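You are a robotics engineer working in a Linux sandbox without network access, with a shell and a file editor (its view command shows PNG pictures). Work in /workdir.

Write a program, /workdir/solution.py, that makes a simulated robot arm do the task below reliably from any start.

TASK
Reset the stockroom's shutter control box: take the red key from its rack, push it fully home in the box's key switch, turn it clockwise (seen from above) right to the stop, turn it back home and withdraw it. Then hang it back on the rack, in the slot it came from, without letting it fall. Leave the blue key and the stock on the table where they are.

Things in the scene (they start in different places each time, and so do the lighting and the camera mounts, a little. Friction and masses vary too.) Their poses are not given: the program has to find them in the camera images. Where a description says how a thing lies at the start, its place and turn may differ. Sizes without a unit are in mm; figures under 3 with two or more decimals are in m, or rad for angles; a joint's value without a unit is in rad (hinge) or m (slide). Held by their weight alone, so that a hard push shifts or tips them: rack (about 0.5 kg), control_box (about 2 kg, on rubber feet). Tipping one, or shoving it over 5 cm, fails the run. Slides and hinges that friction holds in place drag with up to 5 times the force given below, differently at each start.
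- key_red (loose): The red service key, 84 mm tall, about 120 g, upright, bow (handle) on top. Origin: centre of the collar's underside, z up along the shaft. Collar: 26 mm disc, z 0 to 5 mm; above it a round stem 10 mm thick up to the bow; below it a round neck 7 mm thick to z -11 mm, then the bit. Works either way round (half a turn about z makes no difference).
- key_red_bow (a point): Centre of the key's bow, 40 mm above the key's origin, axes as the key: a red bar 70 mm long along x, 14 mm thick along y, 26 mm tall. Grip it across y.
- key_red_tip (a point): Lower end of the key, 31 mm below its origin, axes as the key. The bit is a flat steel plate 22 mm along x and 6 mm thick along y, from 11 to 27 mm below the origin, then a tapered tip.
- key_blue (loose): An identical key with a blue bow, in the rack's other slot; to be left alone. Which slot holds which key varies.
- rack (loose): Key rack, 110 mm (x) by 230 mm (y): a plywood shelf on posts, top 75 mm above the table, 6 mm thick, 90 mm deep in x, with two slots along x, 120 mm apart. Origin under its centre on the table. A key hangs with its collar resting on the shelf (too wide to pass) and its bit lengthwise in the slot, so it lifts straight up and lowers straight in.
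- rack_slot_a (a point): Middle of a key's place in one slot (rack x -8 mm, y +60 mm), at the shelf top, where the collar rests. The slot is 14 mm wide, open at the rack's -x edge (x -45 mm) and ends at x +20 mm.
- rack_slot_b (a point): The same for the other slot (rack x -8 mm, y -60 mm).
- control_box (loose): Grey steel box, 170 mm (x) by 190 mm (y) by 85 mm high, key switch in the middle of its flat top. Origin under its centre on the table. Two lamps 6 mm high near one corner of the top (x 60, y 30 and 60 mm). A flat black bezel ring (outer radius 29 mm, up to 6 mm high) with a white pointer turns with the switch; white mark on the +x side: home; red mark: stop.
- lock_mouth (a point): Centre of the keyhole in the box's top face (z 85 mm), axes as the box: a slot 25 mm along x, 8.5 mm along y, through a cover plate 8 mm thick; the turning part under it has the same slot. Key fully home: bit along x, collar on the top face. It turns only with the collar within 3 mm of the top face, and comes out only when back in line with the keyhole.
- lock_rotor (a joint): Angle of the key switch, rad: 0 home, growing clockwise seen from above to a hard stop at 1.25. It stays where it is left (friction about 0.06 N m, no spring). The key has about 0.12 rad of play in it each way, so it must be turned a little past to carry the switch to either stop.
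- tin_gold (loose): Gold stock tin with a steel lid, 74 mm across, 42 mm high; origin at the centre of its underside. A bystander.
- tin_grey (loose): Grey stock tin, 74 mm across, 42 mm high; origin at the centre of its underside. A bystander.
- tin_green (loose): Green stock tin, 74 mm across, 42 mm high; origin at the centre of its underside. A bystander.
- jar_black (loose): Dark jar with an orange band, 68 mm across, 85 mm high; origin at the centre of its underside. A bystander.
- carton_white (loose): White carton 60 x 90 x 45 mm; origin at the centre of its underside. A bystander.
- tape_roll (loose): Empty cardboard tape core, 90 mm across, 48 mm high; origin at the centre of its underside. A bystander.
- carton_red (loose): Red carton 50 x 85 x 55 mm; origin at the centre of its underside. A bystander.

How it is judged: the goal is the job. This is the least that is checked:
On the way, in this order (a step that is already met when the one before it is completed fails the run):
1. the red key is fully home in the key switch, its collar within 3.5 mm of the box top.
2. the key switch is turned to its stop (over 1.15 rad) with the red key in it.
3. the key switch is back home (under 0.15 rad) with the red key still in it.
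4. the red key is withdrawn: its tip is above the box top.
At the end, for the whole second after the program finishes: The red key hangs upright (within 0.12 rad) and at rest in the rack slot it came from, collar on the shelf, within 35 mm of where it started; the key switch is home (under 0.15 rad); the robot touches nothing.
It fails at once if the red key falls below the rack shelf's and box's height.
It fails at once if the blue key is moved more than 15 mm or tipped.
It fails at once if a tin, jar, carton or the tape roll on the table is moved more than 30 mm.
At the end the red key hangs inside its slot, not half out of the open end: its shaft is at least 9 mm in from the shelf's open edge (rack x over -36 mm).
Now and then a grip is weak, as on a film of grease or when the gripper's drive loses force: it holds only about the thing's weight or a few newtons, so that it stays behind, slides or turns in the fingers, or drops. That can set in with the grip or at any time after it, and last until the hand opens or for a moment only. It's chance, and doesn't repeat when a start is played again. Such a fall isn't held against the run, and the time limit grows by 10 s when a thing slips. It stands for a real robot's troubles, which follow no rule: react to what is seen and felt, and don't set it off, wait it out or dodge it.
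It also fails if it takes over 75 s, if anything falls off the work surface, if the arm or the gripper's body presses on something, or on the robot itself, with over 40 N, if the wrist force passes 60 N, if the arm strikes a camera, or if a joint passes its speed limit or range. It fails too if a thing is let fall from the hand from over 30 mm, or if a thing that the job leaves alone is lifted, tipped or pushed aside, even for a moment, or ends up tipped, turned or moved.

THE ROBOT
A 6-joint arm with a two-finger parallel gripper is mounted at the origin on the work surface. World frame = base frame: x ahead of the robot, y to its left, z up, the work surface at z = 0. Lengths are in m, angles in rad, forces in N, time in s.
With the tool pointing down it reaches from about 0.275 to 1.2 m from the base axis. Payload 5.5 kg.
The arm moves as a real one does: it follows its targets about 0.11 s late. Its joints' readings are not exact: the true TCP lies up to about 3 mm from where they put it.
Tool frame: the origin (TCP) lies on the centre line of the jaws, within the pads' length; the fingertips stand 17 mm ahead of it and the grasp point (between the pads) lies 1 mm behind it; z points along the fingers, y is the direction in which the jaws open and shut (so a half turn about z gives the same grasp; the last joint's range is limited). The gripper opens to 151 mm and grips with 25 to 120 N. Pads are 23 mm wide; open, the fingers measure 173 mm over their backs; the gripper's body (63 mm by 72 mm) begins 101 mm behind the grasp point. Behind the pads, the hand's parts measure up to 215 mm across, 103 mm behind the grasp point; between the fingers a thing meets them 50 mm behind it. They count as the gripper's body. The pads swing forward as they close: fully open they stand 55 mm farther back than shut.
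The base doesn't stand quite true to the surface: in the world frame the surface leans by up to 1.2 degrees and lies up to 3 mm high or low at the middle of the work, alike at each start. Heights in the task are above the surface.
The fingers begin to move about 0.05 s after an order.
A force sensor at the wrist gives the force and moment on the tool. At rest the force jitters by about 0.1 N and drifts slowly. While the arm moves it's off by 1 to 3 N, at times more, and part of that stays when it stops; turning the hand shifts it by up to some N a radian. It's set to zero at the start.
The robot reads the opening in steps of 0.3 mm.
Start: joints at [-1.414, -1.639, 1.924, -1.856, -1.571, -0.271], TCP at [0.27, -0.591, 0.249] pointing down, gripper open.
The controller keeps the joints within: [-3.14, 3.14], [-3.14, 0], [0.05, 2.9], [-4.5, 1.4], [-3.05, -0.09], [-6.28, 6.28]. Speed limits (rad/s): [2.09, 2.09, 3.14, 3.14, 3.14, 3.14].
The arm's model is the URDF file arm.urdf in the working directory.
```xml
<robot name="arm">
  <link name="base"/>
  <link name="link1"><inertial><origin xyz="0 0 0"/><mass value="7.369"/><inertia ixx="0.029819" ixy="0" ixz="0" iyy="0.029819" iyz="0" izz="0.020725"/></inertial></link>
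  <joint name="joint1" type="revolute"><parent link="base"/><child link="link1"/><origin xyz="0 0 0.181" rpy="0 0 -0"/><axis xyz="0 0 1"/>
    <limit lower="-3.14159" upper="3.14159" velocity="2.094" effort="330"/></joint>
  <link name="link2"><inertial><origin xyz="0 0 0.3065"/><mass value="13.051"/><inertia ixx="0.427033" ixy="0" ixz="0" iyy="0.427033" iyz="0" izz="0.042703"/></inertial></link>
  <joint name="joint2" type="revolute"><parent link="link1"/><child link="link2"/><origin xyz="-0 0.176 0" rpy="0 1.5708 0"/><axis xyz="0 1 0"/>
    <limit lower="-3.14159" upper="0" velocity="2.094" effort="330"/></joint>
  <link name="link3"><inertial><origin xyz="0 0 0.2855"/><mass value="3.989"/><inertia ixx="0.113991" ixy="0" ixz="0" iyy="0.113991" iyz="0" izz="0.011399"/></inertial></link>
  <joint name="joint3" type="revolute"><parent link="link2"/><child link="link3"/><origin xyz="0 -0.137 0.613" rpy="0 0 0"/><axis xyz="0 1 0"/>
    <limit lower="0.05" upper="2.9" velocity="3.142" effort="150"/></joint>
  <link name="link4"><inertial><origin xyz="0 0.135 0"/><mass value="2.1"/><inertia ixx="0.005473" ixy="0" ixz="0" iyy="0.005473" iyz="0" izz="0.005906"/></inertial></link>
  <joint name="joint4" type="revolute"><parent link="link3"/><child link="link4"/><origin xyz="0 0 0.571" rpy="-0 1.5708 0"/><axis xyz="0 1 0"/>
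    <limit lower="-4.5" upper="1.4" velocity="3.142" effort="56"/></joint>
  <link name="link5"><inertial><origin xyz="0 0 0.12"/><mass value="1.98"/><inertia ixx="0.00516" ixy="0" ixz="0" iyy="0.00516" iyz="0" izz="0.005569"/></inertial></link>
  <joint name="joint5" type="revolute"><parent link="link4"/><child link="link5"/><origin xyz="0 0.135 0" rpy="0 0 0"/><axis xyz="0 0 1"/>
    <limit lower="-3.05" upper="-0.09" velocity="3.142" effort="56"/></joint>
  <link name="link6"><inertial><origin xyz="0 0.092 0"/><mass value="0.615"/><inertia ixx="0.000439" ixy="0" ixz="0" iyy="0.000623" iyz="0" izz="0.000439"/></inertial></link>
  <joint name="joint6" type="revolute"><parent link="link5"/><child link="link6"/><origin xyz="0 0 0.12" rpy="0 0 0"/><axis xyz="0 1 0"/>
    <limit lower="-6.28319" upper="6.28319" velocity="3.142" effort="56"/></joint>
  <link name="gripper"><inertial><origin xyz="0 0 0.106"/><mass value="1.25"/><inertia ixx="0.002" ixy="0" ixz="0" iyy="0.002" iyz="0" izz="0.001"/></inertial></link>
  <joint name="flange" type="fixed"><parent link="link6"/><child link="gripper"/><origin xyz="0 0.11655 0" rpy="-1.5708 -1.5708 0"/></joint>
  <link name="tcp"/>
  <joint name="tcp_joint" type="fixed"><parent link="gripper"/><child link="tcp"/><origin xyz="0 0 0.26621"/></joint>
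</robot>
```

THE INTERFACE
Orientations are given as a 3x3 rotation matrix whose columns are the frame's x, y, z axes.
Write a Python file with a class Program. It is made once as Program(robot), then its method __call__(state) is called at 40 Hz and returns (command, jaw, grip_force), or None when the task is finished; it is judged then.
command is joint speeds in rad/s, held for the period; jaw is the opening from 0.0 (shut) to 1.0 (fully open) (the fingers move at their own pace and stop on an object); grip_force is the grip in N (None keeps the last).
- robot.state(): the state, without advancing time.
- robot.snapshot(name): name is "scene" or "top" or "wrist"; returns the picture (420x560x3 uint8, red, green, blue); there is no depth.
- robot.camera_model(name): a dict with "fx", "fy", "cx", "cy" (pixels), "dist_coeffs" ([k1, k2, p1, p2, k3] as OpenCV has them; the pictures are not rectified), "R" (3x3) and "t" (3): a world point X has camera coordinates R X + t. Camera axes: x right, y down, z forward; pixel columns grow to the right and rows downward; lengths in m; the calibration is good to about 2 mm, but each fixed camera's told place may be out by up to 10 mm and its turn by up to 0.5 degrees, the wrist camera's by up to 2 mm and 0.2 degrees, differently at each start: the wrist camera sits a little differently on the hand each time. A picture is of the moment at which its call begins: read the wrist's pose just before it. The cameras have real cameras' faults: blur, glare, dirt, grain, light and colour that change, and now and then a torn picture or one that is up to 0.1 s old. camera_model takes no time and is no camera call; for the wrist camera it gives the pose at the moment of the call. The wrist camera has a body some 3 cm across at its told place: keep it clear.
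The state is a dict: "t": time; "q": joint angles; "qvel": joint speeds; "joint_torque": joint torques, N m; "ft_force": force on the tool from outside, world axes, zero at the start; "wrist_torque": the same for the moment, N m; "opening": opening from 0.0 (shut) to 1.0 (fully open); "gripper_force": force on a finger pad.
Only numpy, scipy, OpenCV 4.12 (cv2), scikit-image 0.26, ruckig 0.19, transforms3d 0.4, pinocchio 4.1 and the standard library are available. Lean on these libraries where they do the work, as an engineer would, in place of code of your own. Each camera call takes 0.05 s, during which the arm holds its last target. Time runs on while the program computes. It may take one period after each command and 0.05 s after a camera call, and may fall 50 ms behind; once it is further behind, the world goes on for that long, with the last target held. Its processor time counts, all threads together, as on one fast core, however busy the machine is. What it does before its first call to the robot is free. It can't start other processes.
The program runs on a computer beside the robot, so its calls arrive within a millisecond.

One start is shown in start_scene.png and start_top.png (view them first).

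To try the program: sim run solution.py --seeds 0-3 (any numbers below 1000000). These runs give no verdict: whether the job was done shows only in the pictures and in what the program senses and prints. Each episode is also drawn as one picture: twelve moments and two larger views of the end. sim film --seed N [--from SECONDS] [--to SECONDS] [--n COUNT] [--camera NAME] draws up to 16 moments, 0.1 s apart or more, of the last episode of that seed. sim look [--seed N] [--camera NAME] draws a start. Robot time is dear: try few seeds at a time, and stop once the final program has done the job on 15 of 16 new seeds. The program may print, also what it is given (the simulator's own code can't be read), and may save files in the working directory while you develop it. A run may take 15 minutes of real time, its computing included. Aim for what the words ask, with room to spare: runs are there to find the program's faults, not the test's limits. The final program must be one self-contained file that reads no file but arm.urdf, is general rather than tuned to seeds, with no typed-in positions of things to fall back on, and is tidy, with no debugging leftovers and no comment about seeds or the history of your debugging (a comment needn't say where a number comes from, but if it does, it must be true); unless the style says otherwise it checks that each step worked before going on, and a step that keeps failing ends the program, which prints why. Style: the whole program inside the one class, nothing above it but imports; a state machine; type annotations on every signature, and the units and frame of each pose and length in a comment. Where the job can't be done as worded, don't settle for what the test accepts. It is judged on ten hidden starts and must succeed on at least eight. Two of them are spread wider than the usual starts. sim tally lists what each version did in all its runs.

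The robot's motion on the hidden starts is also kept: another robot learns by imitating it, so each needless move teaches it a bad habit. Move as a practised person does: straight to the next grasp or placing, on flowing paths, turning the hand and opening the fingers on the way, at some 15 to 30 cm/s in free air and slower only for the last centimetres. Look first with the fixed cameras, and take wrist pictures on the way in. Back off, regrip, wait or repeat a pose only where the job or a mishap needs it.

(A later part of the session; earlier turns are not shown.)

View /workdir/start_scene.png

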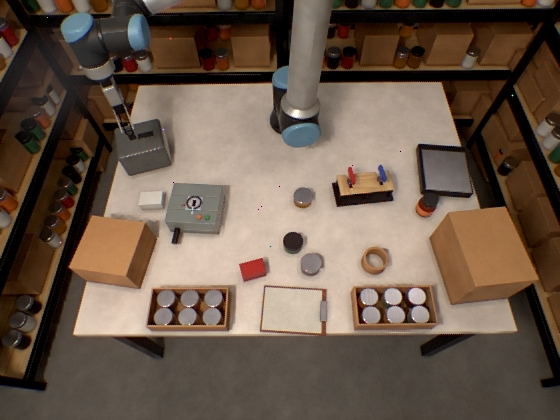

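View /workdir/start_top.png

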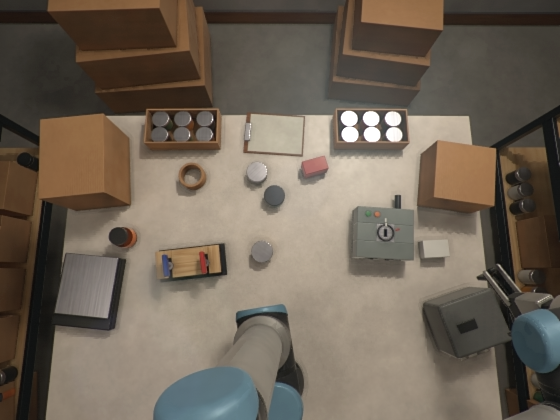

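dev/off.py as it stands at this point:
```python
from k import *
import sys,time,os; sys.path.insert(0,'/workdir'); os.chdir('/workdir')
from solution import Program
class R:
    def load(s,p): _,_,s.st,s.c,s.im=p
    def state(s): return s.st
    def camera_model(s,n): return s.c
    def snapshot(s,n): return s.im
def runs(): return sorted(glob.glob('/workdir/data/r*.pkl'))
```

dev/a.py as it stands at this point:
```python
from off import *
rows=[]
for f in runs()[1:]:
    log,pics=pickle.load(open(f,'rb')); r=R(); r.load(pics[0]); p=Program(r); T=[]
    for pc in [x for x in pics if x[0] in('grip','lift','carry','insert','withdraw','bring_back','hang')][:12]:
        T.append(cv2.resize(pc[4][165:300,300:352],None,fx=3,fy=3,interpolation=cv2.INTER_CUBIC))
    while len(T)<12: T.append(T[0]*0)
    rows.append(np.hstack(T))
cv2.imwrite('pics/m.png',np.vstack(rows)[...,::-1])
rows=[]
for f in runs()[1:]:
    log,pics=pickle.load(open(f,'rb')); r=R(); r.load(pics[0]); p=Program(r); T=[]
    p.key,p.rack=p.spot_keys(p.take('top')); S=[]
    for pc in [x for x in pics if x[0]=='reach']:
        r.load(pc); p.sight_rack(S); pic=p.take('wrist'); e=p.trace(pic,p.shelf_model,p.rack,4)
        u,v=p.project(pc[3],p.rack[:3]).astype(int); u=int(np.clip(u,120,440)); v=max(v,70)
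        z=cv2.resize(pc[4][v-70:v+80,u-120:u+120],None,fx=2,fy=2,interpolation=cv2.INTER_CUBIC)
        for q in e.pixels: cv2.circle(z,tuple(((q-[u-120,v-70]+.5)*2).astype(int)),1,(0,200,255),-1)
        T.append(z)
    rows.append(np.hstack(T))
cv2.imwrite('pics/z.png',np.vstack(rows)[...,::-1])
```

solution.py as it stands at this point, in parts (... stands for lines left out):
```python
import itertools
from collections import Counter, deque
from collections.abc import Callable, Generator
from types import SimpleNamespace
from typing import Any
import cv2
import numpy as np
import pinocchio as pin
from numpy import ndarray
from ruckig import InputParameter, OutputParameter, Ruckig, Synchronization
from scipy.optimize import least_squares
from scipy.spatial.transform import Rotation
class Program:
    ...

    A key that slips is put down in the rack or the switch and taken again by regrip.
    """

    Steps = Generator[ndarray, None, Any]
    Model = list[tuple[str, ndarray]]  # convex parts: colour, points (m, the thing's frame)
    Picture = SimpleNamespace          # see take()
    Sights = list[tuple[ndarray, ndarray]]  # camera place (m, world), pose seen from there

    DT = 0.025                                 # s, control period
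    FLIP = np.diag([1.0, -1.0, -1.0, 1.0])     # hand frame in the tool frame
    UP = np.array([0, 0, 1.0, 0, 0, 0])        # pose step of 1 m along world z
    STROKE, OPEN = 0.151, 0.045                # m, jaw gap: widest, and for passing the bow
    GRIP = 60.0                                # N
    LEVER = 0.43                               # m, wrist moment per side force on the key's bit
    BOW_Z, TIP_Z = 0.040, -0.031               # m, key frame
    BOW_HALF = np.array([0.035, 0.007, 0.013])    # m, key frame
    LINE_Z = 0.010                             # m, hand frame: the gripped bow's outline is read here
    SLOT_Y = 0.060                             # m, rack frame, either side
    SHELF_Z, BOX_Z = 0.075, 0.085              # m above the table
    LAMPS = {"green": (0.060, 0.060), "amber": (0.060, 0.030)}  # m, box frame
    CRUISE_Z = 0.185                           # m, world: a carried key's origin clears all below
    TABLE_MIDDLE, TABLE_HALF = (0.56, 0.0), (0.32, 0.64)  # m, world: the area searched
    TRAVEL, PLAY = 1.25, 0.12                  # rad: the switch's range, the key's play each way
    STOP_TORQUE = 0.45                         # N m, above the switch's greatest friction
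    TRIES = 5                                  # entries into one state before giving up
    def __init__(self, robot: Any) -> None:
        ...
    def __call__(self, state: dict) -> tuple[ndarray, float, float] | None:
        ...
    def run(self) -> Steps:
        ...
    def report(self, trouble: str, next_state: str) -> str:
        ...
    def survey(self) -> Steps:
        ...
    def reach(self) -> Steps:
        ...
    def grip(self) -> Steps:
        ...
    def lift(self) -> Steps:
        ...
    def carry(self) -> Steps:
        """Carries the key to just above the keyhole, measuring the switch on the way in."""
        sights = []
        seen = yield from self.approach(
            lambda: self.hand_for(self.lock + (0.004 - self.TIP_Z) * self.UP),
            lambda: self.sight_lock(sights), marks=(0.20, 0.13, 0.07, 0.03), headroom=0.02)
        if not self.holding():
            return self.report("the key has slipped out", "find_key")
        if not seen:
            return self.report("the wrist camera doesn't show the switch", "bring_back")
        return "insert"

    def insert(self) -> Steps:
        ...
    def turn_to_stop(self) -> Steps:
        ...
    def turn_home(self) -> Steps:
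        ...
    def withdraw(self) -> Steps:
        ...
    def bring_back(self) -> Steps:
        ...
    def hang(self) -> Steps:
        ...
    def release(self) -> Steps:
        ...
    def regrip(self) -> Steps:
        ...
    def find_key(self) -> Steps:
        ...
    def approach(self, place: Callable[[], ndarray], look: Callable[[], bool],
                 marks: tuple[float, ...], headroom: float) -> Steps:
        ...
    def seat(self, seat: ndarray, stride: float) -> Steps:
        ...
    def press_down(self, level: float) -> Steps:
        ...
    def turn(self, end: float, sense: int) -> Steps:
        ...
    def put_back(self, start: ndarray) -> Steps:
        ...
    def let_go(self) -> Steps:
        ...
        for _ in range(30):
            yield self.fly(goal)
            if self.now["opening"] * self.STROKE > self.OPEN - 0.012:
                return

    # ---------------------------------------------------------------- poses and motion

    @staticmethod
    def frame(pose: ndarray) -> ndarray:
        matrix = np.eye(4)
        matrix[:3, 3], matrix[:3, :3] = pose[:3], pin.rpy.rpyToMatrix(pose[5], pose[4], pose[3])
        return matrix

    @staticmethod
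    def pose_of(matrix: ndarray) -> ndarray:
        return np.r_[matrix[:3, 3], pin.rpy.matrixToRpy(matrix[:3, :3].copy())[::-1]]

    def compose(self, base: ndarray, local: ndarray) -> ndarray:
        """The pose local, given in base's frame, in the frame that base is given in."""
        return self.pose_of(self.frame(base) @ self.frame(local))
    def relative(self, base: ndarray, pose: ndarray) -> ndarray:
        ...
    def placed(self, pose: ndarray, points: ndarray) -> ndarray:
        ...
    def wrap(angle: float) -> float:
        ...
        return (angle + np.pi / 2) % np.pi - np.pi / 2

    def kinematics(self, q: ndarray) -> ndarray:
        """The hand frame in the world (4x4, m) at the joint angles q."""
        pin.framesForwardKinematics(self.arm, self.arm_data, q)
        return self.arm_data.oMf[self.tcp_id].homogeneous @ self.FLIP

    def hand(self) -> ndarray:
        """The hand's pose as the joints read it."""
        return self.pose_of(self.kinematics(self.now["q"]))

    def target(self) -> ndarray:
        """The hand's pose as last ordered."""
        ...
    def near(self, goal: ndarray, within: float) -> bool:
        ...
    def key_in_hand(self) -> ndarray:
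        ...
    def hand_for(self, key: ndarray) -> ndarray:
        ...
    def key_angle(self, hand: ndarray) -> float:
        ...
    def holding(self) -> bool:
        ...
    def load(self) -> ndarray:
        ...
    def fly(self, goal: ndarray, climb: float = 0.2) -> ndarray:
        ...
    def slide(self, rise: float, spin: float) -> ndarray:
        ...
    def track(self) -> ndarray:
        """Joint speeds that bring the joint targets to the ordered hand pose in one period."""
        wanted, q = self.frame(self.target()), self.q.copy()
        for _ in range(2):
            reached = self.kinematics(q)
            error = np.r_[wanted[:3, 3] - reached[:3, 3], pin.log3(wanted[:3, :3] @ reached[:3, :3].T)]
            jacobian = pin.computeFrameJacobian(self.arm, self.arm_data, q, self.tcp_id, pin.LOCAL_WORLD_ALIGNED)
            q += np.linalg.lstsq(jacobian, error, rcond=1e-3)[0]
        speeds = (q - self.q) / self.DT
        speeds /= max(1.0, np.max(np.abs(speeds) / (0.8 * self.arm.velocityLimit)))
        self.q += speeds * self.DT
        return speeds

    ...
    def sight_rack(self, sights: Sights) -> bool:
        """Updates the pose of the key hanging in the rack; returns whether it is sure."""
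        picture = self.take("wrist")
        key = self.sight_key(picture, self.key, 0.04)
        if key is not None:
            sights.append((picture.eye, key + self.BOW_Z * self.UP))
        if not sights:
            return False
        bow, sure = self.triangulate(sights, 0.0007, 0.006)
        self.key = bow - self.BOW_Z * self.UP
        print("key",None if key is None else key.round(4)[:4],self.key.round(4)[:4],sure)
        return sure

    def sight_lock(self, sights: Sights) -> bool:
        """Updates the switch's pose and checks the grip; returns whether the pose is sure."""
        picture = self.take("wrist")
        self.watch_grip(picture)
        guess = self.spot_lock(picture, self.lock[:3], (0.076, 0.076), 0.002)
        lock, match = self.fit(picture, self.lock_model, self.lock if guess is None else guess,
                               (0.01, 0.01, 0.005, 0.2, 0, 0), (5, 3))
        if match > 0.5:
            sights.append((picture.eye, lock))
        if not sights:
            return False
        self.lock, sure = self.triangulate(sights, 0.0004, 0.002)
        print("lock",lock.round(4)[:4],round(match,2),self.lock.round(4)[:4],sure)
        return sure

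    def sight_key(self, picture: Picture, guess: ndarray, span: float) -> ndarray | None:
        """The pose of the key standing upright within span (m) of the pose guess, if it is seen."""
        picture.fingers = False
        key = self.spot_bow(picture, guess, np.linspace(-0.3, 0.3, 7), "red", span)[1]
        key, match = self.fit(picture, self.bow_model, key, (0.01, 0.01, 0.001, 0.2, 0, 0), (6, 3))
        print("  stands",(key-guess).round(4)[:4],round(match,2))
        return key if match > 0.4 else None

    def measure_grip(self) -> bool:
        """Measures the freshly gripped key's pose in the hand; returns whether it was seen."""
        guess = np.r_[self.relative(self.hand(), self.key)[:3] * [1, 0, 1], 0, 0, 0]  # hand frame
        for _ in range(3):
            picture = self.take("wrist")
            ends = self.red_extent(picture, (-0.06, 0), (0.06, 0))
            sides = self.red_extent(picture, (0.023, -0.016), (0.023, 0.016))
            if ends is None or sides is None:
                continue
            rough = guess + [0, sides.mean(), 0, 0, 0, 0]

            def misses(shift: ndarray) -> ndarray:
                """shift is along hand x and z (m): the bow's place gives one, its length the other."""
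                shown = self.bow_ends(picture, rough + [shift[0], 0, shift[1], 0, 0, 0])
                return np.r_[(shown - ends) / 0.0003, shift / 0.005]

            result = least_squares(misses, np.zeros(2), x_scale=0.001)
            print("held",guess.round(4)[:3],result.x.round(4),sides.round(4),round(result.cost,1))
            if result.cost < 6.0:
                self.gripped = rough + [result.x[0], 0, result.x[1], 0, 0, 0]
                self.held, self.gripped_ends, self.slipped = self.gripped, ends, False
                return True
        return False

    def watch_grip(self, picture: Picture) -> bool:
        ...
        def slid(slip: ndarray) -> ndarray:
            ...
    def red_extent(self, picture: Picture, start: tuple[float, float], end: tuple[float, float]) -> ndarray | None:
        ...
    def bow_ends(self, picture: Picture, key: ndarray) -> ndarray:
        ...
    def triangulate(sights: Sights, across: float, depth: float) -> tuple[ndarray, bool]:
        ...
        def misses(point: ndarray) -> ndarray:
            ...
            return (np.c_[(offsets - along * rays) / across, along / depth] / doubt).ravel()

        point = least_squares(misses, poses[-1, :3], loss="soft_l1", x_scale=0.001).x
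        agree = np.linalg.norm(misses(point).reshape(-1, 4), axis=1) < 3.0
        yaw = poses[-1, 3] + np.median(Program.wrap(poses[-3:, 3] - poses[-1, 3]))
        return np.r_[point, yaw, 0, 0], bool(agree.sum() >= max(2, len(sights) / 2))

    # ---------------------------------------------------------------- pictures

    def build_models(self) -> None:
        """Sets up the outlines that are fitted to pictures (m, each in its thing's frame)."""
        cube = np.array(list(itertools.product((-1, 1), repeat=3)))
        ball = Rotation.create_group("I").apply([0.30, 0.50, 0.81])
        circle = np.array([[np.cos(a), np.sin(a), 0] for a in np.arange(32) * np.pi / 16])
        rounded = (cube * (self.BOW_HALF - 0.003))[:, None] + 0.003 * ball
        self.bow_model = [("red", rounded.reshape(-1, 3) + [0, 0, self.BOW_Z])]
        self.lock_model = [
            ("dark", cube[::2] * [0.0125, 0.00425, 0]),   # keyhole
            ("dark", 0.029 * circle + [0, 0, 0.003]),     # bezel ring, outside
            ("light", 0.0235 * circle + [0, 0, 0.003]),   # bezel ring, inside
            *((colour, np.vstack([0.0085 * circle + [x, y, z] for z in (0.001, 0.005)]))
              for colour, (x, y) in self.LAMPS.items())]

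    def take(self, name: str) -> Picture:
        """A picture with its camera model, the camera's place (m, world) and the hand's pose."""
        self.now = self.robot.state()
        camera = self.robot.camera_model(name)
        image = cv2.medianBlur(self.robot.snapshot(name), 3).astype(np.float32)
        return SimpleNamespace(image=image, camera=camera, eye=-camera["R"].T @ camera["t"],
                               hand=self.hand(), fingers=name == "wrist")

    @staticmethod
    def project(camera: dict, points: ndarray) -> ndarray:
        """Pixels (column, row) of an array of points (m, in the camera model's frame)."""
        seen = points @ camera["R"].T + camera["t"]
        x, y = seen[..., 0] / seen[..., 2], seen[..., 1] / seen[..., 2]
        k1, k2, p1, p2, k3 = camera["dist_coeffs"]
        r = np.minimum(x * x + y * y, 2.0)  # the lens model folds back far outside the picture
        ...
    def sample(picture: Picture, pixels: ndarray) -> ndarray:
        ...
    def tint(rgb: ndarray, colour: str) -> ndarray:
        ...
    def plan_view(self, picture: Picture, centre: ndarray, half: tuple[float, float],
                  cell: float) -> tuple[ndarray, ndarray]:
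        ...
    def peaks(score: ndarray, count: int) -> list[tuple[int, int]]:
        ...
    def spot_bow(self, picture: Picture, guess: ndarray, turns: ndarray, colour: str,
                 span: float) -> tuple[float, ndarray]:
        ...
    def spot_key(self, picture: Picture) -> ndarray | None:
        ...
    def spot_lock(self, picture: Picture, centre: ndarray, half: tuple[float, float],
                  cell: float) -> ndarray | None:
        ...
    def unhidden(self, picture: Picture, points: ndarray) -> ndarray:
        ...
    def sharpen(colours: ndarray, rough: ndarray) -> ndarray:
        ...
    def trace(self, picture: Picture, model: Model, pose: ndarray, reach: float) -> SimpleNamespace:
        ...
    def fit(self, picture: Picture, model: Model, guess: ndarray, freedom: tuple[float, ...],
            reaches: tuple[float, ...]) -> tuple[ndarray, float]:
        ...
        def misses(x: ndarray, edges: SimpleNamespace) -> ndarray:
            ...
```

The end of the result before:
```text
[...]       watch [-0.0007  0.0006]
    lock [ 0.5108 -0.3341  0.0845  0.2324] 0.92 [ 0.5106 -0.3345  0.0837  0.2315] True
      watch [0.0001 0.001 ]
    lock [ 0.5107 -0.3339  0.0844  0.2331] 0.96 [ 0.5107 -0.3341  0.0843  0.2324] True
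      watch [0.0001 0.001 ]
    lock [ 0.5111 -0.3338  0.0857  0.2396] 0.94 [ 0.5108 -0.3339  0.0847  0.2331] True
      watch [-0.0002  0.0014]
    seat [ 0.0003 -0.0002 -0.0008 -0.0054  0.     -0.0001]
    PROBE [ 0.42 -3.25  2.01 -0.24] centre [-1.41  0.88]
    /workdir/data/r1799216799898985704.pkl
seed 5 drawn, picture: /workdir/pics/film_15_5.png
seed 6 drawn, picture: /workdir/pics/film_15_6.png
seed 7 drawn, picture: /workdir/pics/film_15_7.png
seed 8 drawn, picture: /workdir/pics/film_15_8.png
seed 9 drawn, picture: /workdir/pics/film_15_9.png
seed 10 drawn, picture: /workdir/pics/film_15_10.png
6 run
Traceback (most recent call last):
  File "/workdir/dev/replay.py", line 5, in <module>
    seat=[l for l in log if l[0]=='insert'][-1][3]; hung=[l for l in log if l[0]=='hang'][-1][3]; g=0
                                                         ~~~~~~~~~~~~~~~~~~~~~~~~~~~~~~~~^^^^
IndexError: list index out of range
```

```bash
cd /workdir/dev; cat > a.py <<'E'
from off import *
rows=[];A=[];B=[]
for f in runs():
    log,pics=pickle.load(open(f,'rb'))
    g=[l for l in log if l[0]=='grip'][0:14][-1][3]; g=[x for x in pics if x[0]=='grip'][0][2]; g=fk(g['q'])[:3,3]; s=[l for l in log if l[0]=='insert'][-1][3]
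    A.append([s[0]-g[0],s[1]-g[1],1]);B.append(s[2]-g[2]-.01)
A=np.array(A);B=np.array(B);x=np.linalg.lstsq(A,B)[0];print(x,(A@x-B)*1e3); print(A[:,:2].T,B*1e3)
for f in [runs()[i] for i in (6,8,9)]:
    log,pics=pickle.load(open(f,'rb')); r=R(); r.load(pics[0]); p=Program(r); T=[]
    p.lock=p.spot_lock(p.take('top'),np.r_[p.TABLE_MIDDLE,.085],p.TABLE_HALF,.003); p.gap=0.
    for pc in [x for x in pics if x[0]=='carry'][:4]:
        r.load(pc); pic=p.take('wrist'); g=p.spot_lock(pic,p.lock[:3],(.076,.076),.002)
        pose,m=p.fit(pic,p.lock_model,g,(0.01, 0.01, 0.005, 0.2, 0, 0), (5, 3)); e=p.trace(pic,p.lock_model,pose,3)
        u,v=p.project(pc[3],p.placed(pose,np.array([.022,.022,0]))).astype(int); u=int(np.clip(u,60,500)); v=max(v,60)
        z=cv2.resize(pc[4][v-60:v+60,u-60:u+60],None,fx=4,fy=4,interpolation=cv2.INTER_CUBIC)
        for q in e.pixels: cv2.circle(z,tuple(((q-[u-60,v-60]+.5)*4).astype(int)),1,(0,200,255),-1)
        T.append(z)
    rows.append(np.hstack(T))
cv2.imwrite('pics/z.png',np.vstack(rows)[...,::-1])
E
python a.py
```

View /workdir/pics/z.png

```text
[ 0.0015 -0.0076  0.0008] [ 0.0914  0.1443 -1.2046  0.523  -0.4595  0.4421 -0.077   0.0444  0.285   0.319  -0.108 ]
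[[-0.0161 -0.0069  0.0823  0.1107 -0.0476  0.0129 -0.0537 -0.0735  0.0493 -0.0045 -0.0248]
 [ 0.6141 -0.3167  0.311  -0.489  -0.5677  0.4638 -0.4701  0.4276 -0.4582  0.5284 -0.5643]] [-4.0059  2.992  -0.2669  4.0968  5.4299 -3.176   4.3002 -2.6379  4.0075 -3.568   5.0879]
```

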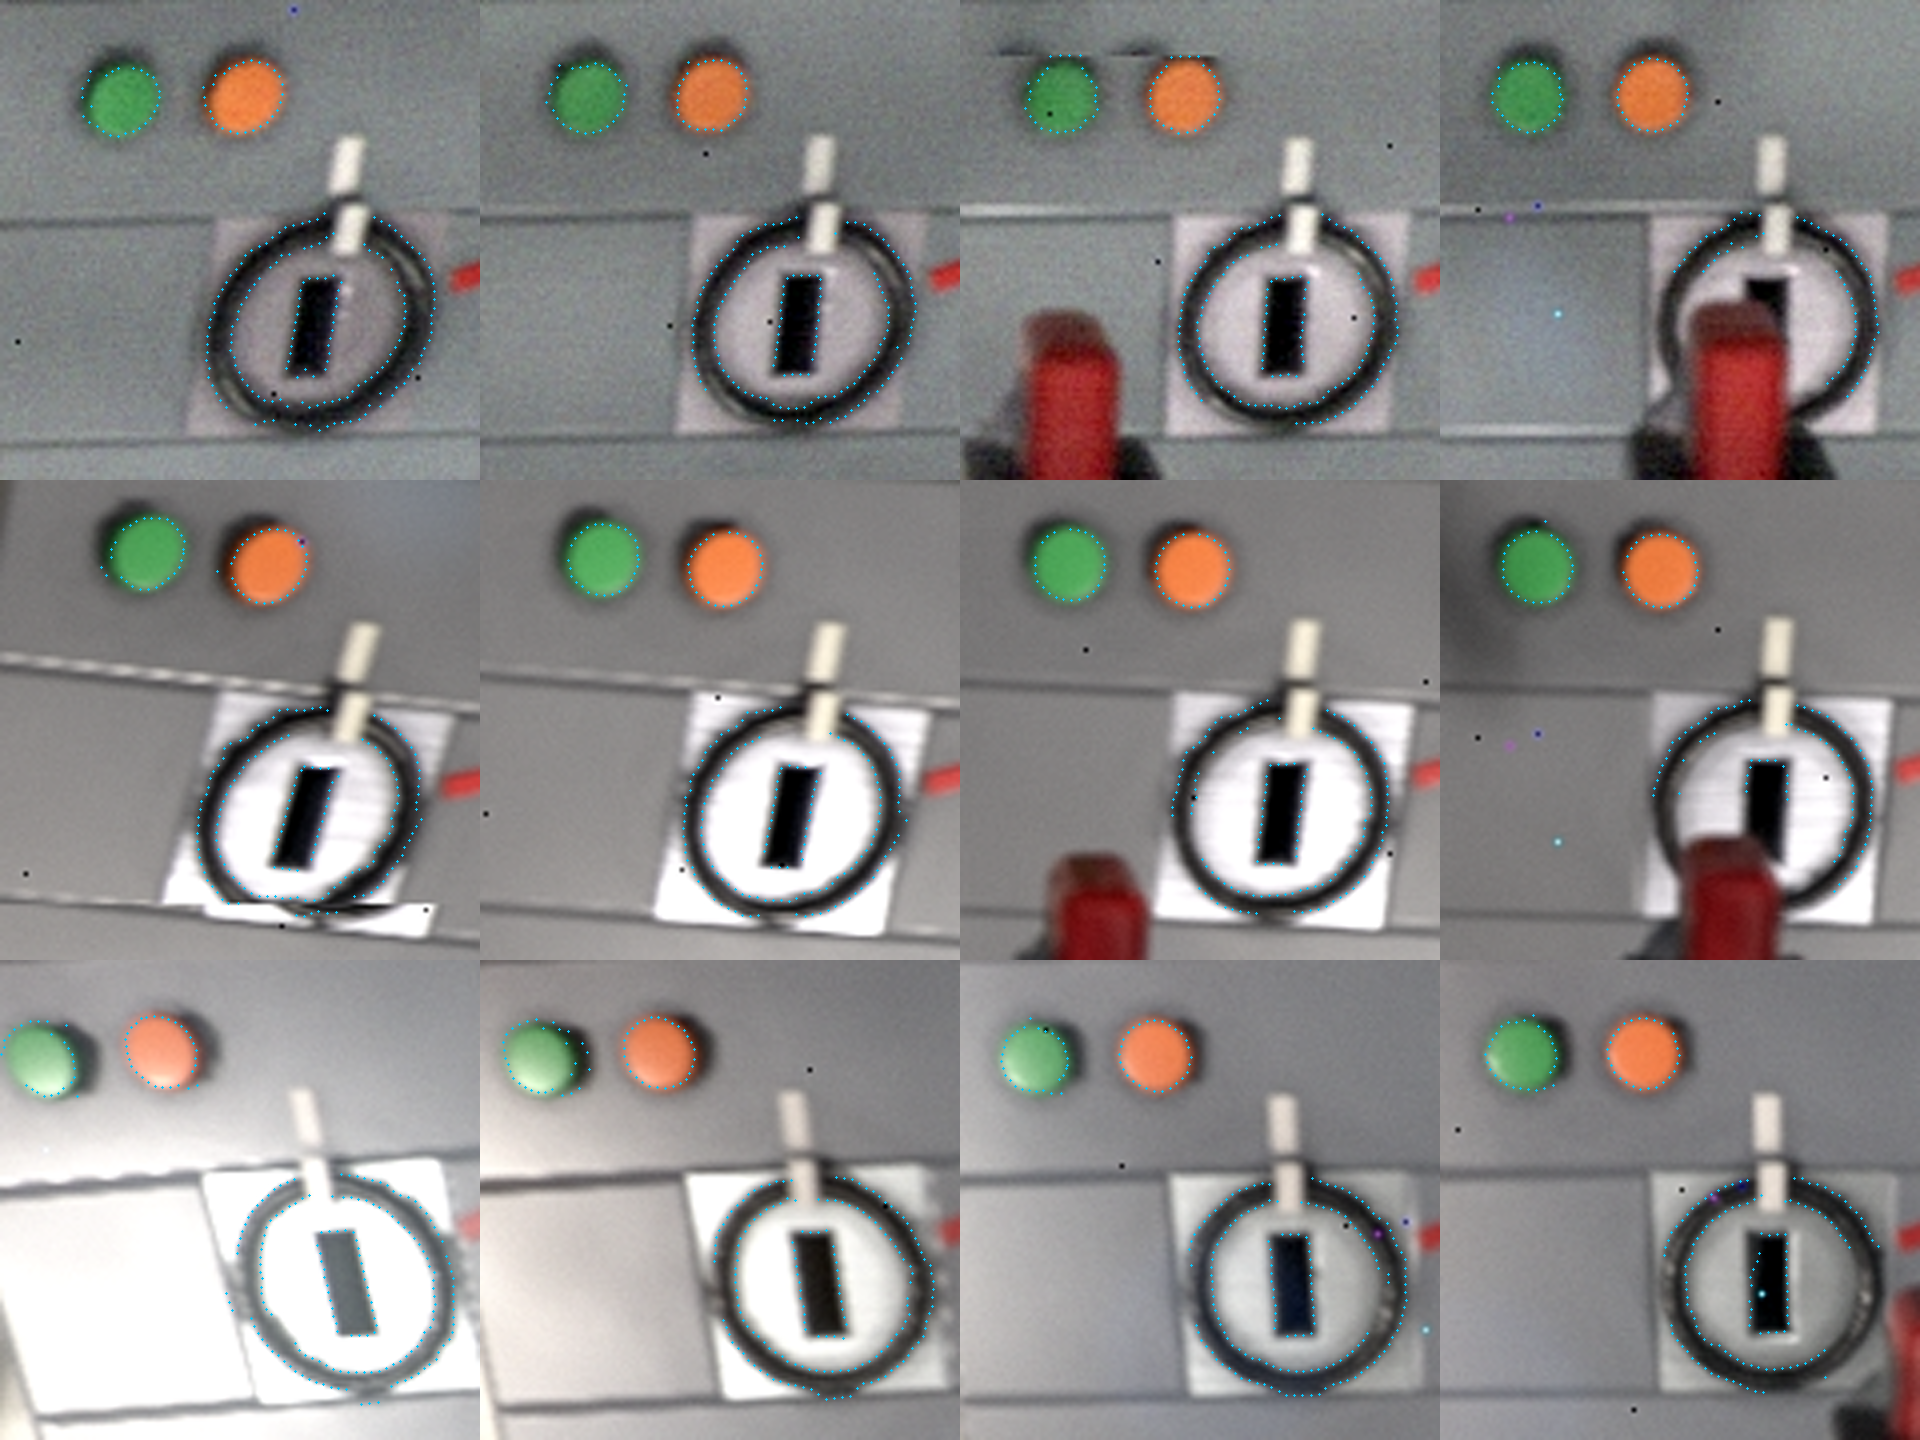

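```bash
cd /workdir; cat > dev/ed.py <<'E'
s=open('/workdir/solution.py').read()
def rep(a,b,new):
    global s
    i=s.index(a); j=s.index(b,i); s=s[:i]+new+s[j:]
def sub(a,b):
    global s
    assert a in s,a
    s=s.replace(a,b)
def save(): open('/workdir/solution.py','w').write(s)
E
cd dev; python - <<'E'
from ed import *
rep("    @staticmethod\n    def triangulate","    # ---------------------------------------------------------------- pictures",'''    def triangulate(self, sights: Sights, height: float, across: float, depth: float) -> tuple[ndarray, bool]:
        """The level pose that best agrees with the sights, and whether most of them bear it out.

        The thing is expected near height (m, world). A sight is good to across (m) beside its ray
        and depth (m) along it. The camera's small lag is solved for too, and sights that fit
        badly, as those from late or torn pictures do, are left out.
        """
        equations = []  # rows of weights for x, y, z (m, world) and the lag (s), then the value
        for picture, pose in sights:
            ray = (pose[:3] - picture.eye) / np.linalg.norm(pose[:3] - picture.eye)
            weights = (np.eye(3) - np.outer(ray, ray)) / across + np.outer(ray, ray) / depth
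            doubt = 1 + np.linalg.norm(picture.velocity) / 0.25
            equations.append(weights @ np.c_[np.eye(3), picture.velocity, pose[:3]] / doubt)
        expected = np.array([[0, 0, 1, 0, height], [0, 0, 0, 1, 0]]) / [[0.005], [0.006]]
        options = []
        for count in range(max(1, len(sights) - 3), len(sights) + 1):
            for kept in itertools.combinations(range(len(sights)), count):
                rows = np.vstack([expected, *(equations[i] for i in kept)])
                solution = np.linalg.lstsq(rows[:, :4], rows[:, 4])[0]
                cost = np.sum((rows[:, :4] @ solution - rows[:, 4]) ** 2) + 12.0 * (len(sights) - count)
                options.append((cost, kept, solution[:3]))
        _, kept, point = min(options, key=lambda option: option[0])
        yaws = np.array([sights[i][1][3] for i in kept[-3:]])
        yaw = yaws[-1] + np.median(self.wrap(yaws - yaws[-1]))
        print("   kept",kept,_.round(1))
        return np.r_[point, yaw, 0, 0], len(kept) >= max(2, 0.6 * len(sights))

''')
sub("Sights = list[tuple[ndarray, ndarray]]  # camera place (m, world), pose seen from there","Sights = list[tuple[Picture, ndarray]]  # each picture with the pose that it showed")
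sub("sights.append((picture.eye, key","sights.append((picture, key")
sub("sights.append((picture.eye, lock","sights.append((picture, lock")
sub("self.triangulate(sights, 0.0007, 0.006)","self.triangulate(sights, self.SHELF_Z + self.BOW_Z, 0.0007, 0.010)")
sub("self.triangulate(sights, 0.0004, 0.002)","self.triangulate(sights, self.BOX_Z, 0.0003, 0.002)")
sub("key = self.sight_key(picture, self.key, 0.04)","key = self.sight_key(picture, np.r_[self.key[:2], self.SHELF_Z, self.key[3:]], 0.04)")
sub("(0.01, 0.01, 0.001, 0.2, 0, 0), (6, 3))\n        print(\"  stands\"","(0.01, 0.01, 0, 0.2, 0, 0), (6, 3))\n        print(\"  stands\"")
rep("    def take(","    @staticmethod\n    def project",'''    def take(self, name: str) -> Picture:
        """A picture with its camera's model and place (m, world), and the hand's pose and velocity (m/s)."""
        self.now = self.robot.state()
        camera = self.robot.camera_model(name)
        image = cv2.medianBlur(self.robot.snapshot(name), 3).astype(np.float32)
        velocity = self.jacobian(self.now["q"])[:3] @ self.now["qvel"]
        return SimpleNamespace(image=image, camera=camera, eye=-camera["R"].T @ camera["t"],
                               hand=self.hand(), velocity=velocity, fingers=name == "wrist")

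''')
sub('''            jacobian = pin.computeFrameJacobian(self.arm, self.arm_data, q, self.tcp_id, pin.LOCAL_WORLD_ALIGNED)
            q += np.linalg.lstsq(jacobian,''','''            q += np.linalg.lstsq(self.jacobian(q),''')
sub('''    def hand(self)''','''    def jacobian(self, q: ndarray) -> ndarray:
        """The TCP's velocity and spin (world axes) per joint speed at the joint angles q."""
        return pin.computeFrameJacobian(self.arm, self.arm_data, q, self.tcp_id, pin.LOCAL_WORLD_ALIGNED)

    def hand(self)''')
sub("marks=(0.20, 0.13, 0.07, 0.03)","marks=(0.17, 0.09, 0.04, 0.010)")
sub('''                self.gripped = rough + [result.x[0], 0, result.x[1], 0, 0, 0]
''','''                self.gripped = guess + [result.x[0], 0, result.x[1], 0, 0, 0]
                # Of the bow's two long edges, only the one far from the camera is seen sharply.
                eye = self.relative(picture.hand, np.r_[picture.eye, 0, 0, 0])
                top = self.gripped[2] + self.BOW_Z + self.LINE_Z
                self.gripped[1] = eye[1] + (sides[0] - eye[1]) * (eye[2] - top) / (eye[2] - self.LINE_Z) + self.BOW_HALF[1]
''')
sub("            rough = guess + [0, sides.mean(), 0, 0, 0, 0]\n","")
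sub("rough + [shift","guess + [shift")
sub("(cube * (self.BOW_HALF - 0.003))[:, None] + 0.003 * ball","(cube * (self.BOW_HALF - self.BOW_EDGE))[:, None] + self.BOW_EDGE * ball")
sub("    LINE_Z =","    BOW_EDGE = 0.003                           # m, radius of the bow's rounded edges\n    LINE_Z =")
save()
E
cat > ev.py <<'E'
from off import *
import io,contextlib
def ev(verbose=False):
  E=[]
  for f in runs():
    log,pics=pickle.load(open(f,'rb')); r=R(); r.load(pics[0]); p=Program(r)
    if not any(l[0]=='insert' for l in log): continue
    pr=[l for l in log if l[0]=='probe']; seat=[l for l in log if l[0]=='insert'][-1][3]
    if not pr and not verbose: continue
    with contextlib.redirect_stdout(sys.stdout if verbose>1 else io.StringIO()):
        pic=p.take('top'); p.key=p.spot_key(pic); p.lock=p.spot_lock(pic,np.r_[p.TABLE_MIDDLE,.085],p.TABLE_HALF,.003); S=[];L=[]
        for pc in pics[1:]:
            r.load(pc); p.now=pc[2]
            if pc[0]=='reach': p.sight_rack(S)
            elif pc[0]=='grip': p.gap=0.;ok=p.measure_grip(); dz=p.key_in_hand()[2]-p.key[2]
            elif pc[0]=='carry': p.sight_lock(L)
            elif pc[0]=='insert': break
    p.held=p.gripped; aim=p.hand_for(p.lock); e=[np.nan]*2
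    if pr:
        Rm=p.frame(pr[0][3])[:3,:3]; c=(pr[0][2]-aim[:3])@Rm; e=[c[:2,0].mean(),c[2:,1].mean()]
    E.append(np.r_[e,seat[2]-aim[2],dz]*1e3)
    if verbose: print(E[-1].round(1),p.key[:3],p.lock[:3])
  print('mean',np.nanmean(E,0).round(2),'sd',np.nanstd(E,0).round(2))
if __name__=='__main__':
    ev(1)
    for e in (.002,.004,.005): Program.BOW_EDGE=e; print(e); ev()
E
python ev.py
```

```text
[ nan  nan -2.1 -4.8] [ 0.4427 -0.2429  0.0789] [0.426  0.3716 0.0822]
[ nan  nan -1.8 -4. ] [0.5633 0.148  0.0747] [ 0.5529 -0.1694  0.0854]
[nan nan 1.8 1. ] [ 0.425  -0.1073  0.077 ] [0.5033 0.204  0.0858]
[ nan  nan -0.6 -5. ] [0.5111 0.2071 0.0761] [ 0.6215 -0.2835  0.0858]
[ nan  nan  0.  -6.6] [0.5545 0.2721 0.0739] [ 0.5036 -0.2964  0.0827]
[-2.4 -0.8 -3.  -3.6] [ 0.4598 -0.0918  0.0751] [0.4725 0.3731 0.0813]
[-0.1 -0.3  1.1 -3.6] [0.6086 0.2093 0.0756] [ 0.5553 -0.2602  0.0852]
[-1.6 -0.3 -3.7 -3. ] [ 0.5842 -0.1897  0.0767] [0.5095 0.2386 0.0848]
[-0.4 -0.4  1.  -3.2] [0.5237 0.2467 0.0743] [ 0.5715 -0.2095  0.0841]
[-2.5 -0.2 -3.6 -1.8] [ 0.537  -0.2953  0.0765] [0.5322 0.2329 0.0848]
[-1.3 -0.1 -0.4 -6.1] [0.538  0.2287 0.075 ] [ 0.5108 -0.3339  0.0844]
mean [-1.4  -0.34 -1.02 -3.7 ] sd [0.91 0.23 1.86 1.99]
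0.002
mean [-2.08 -0.62 -3.27 -5.35] sd [0.92 0.23 2.09 1.43]
0.004
mean [-0.71 -0.05  0.38 -1.7 ] sd [0.91 0.23 2.05 0.99]
0.005
mean [-0.02  0.23  2.22  0.01] sd [0.9  0.23 2.04 0.92]
```

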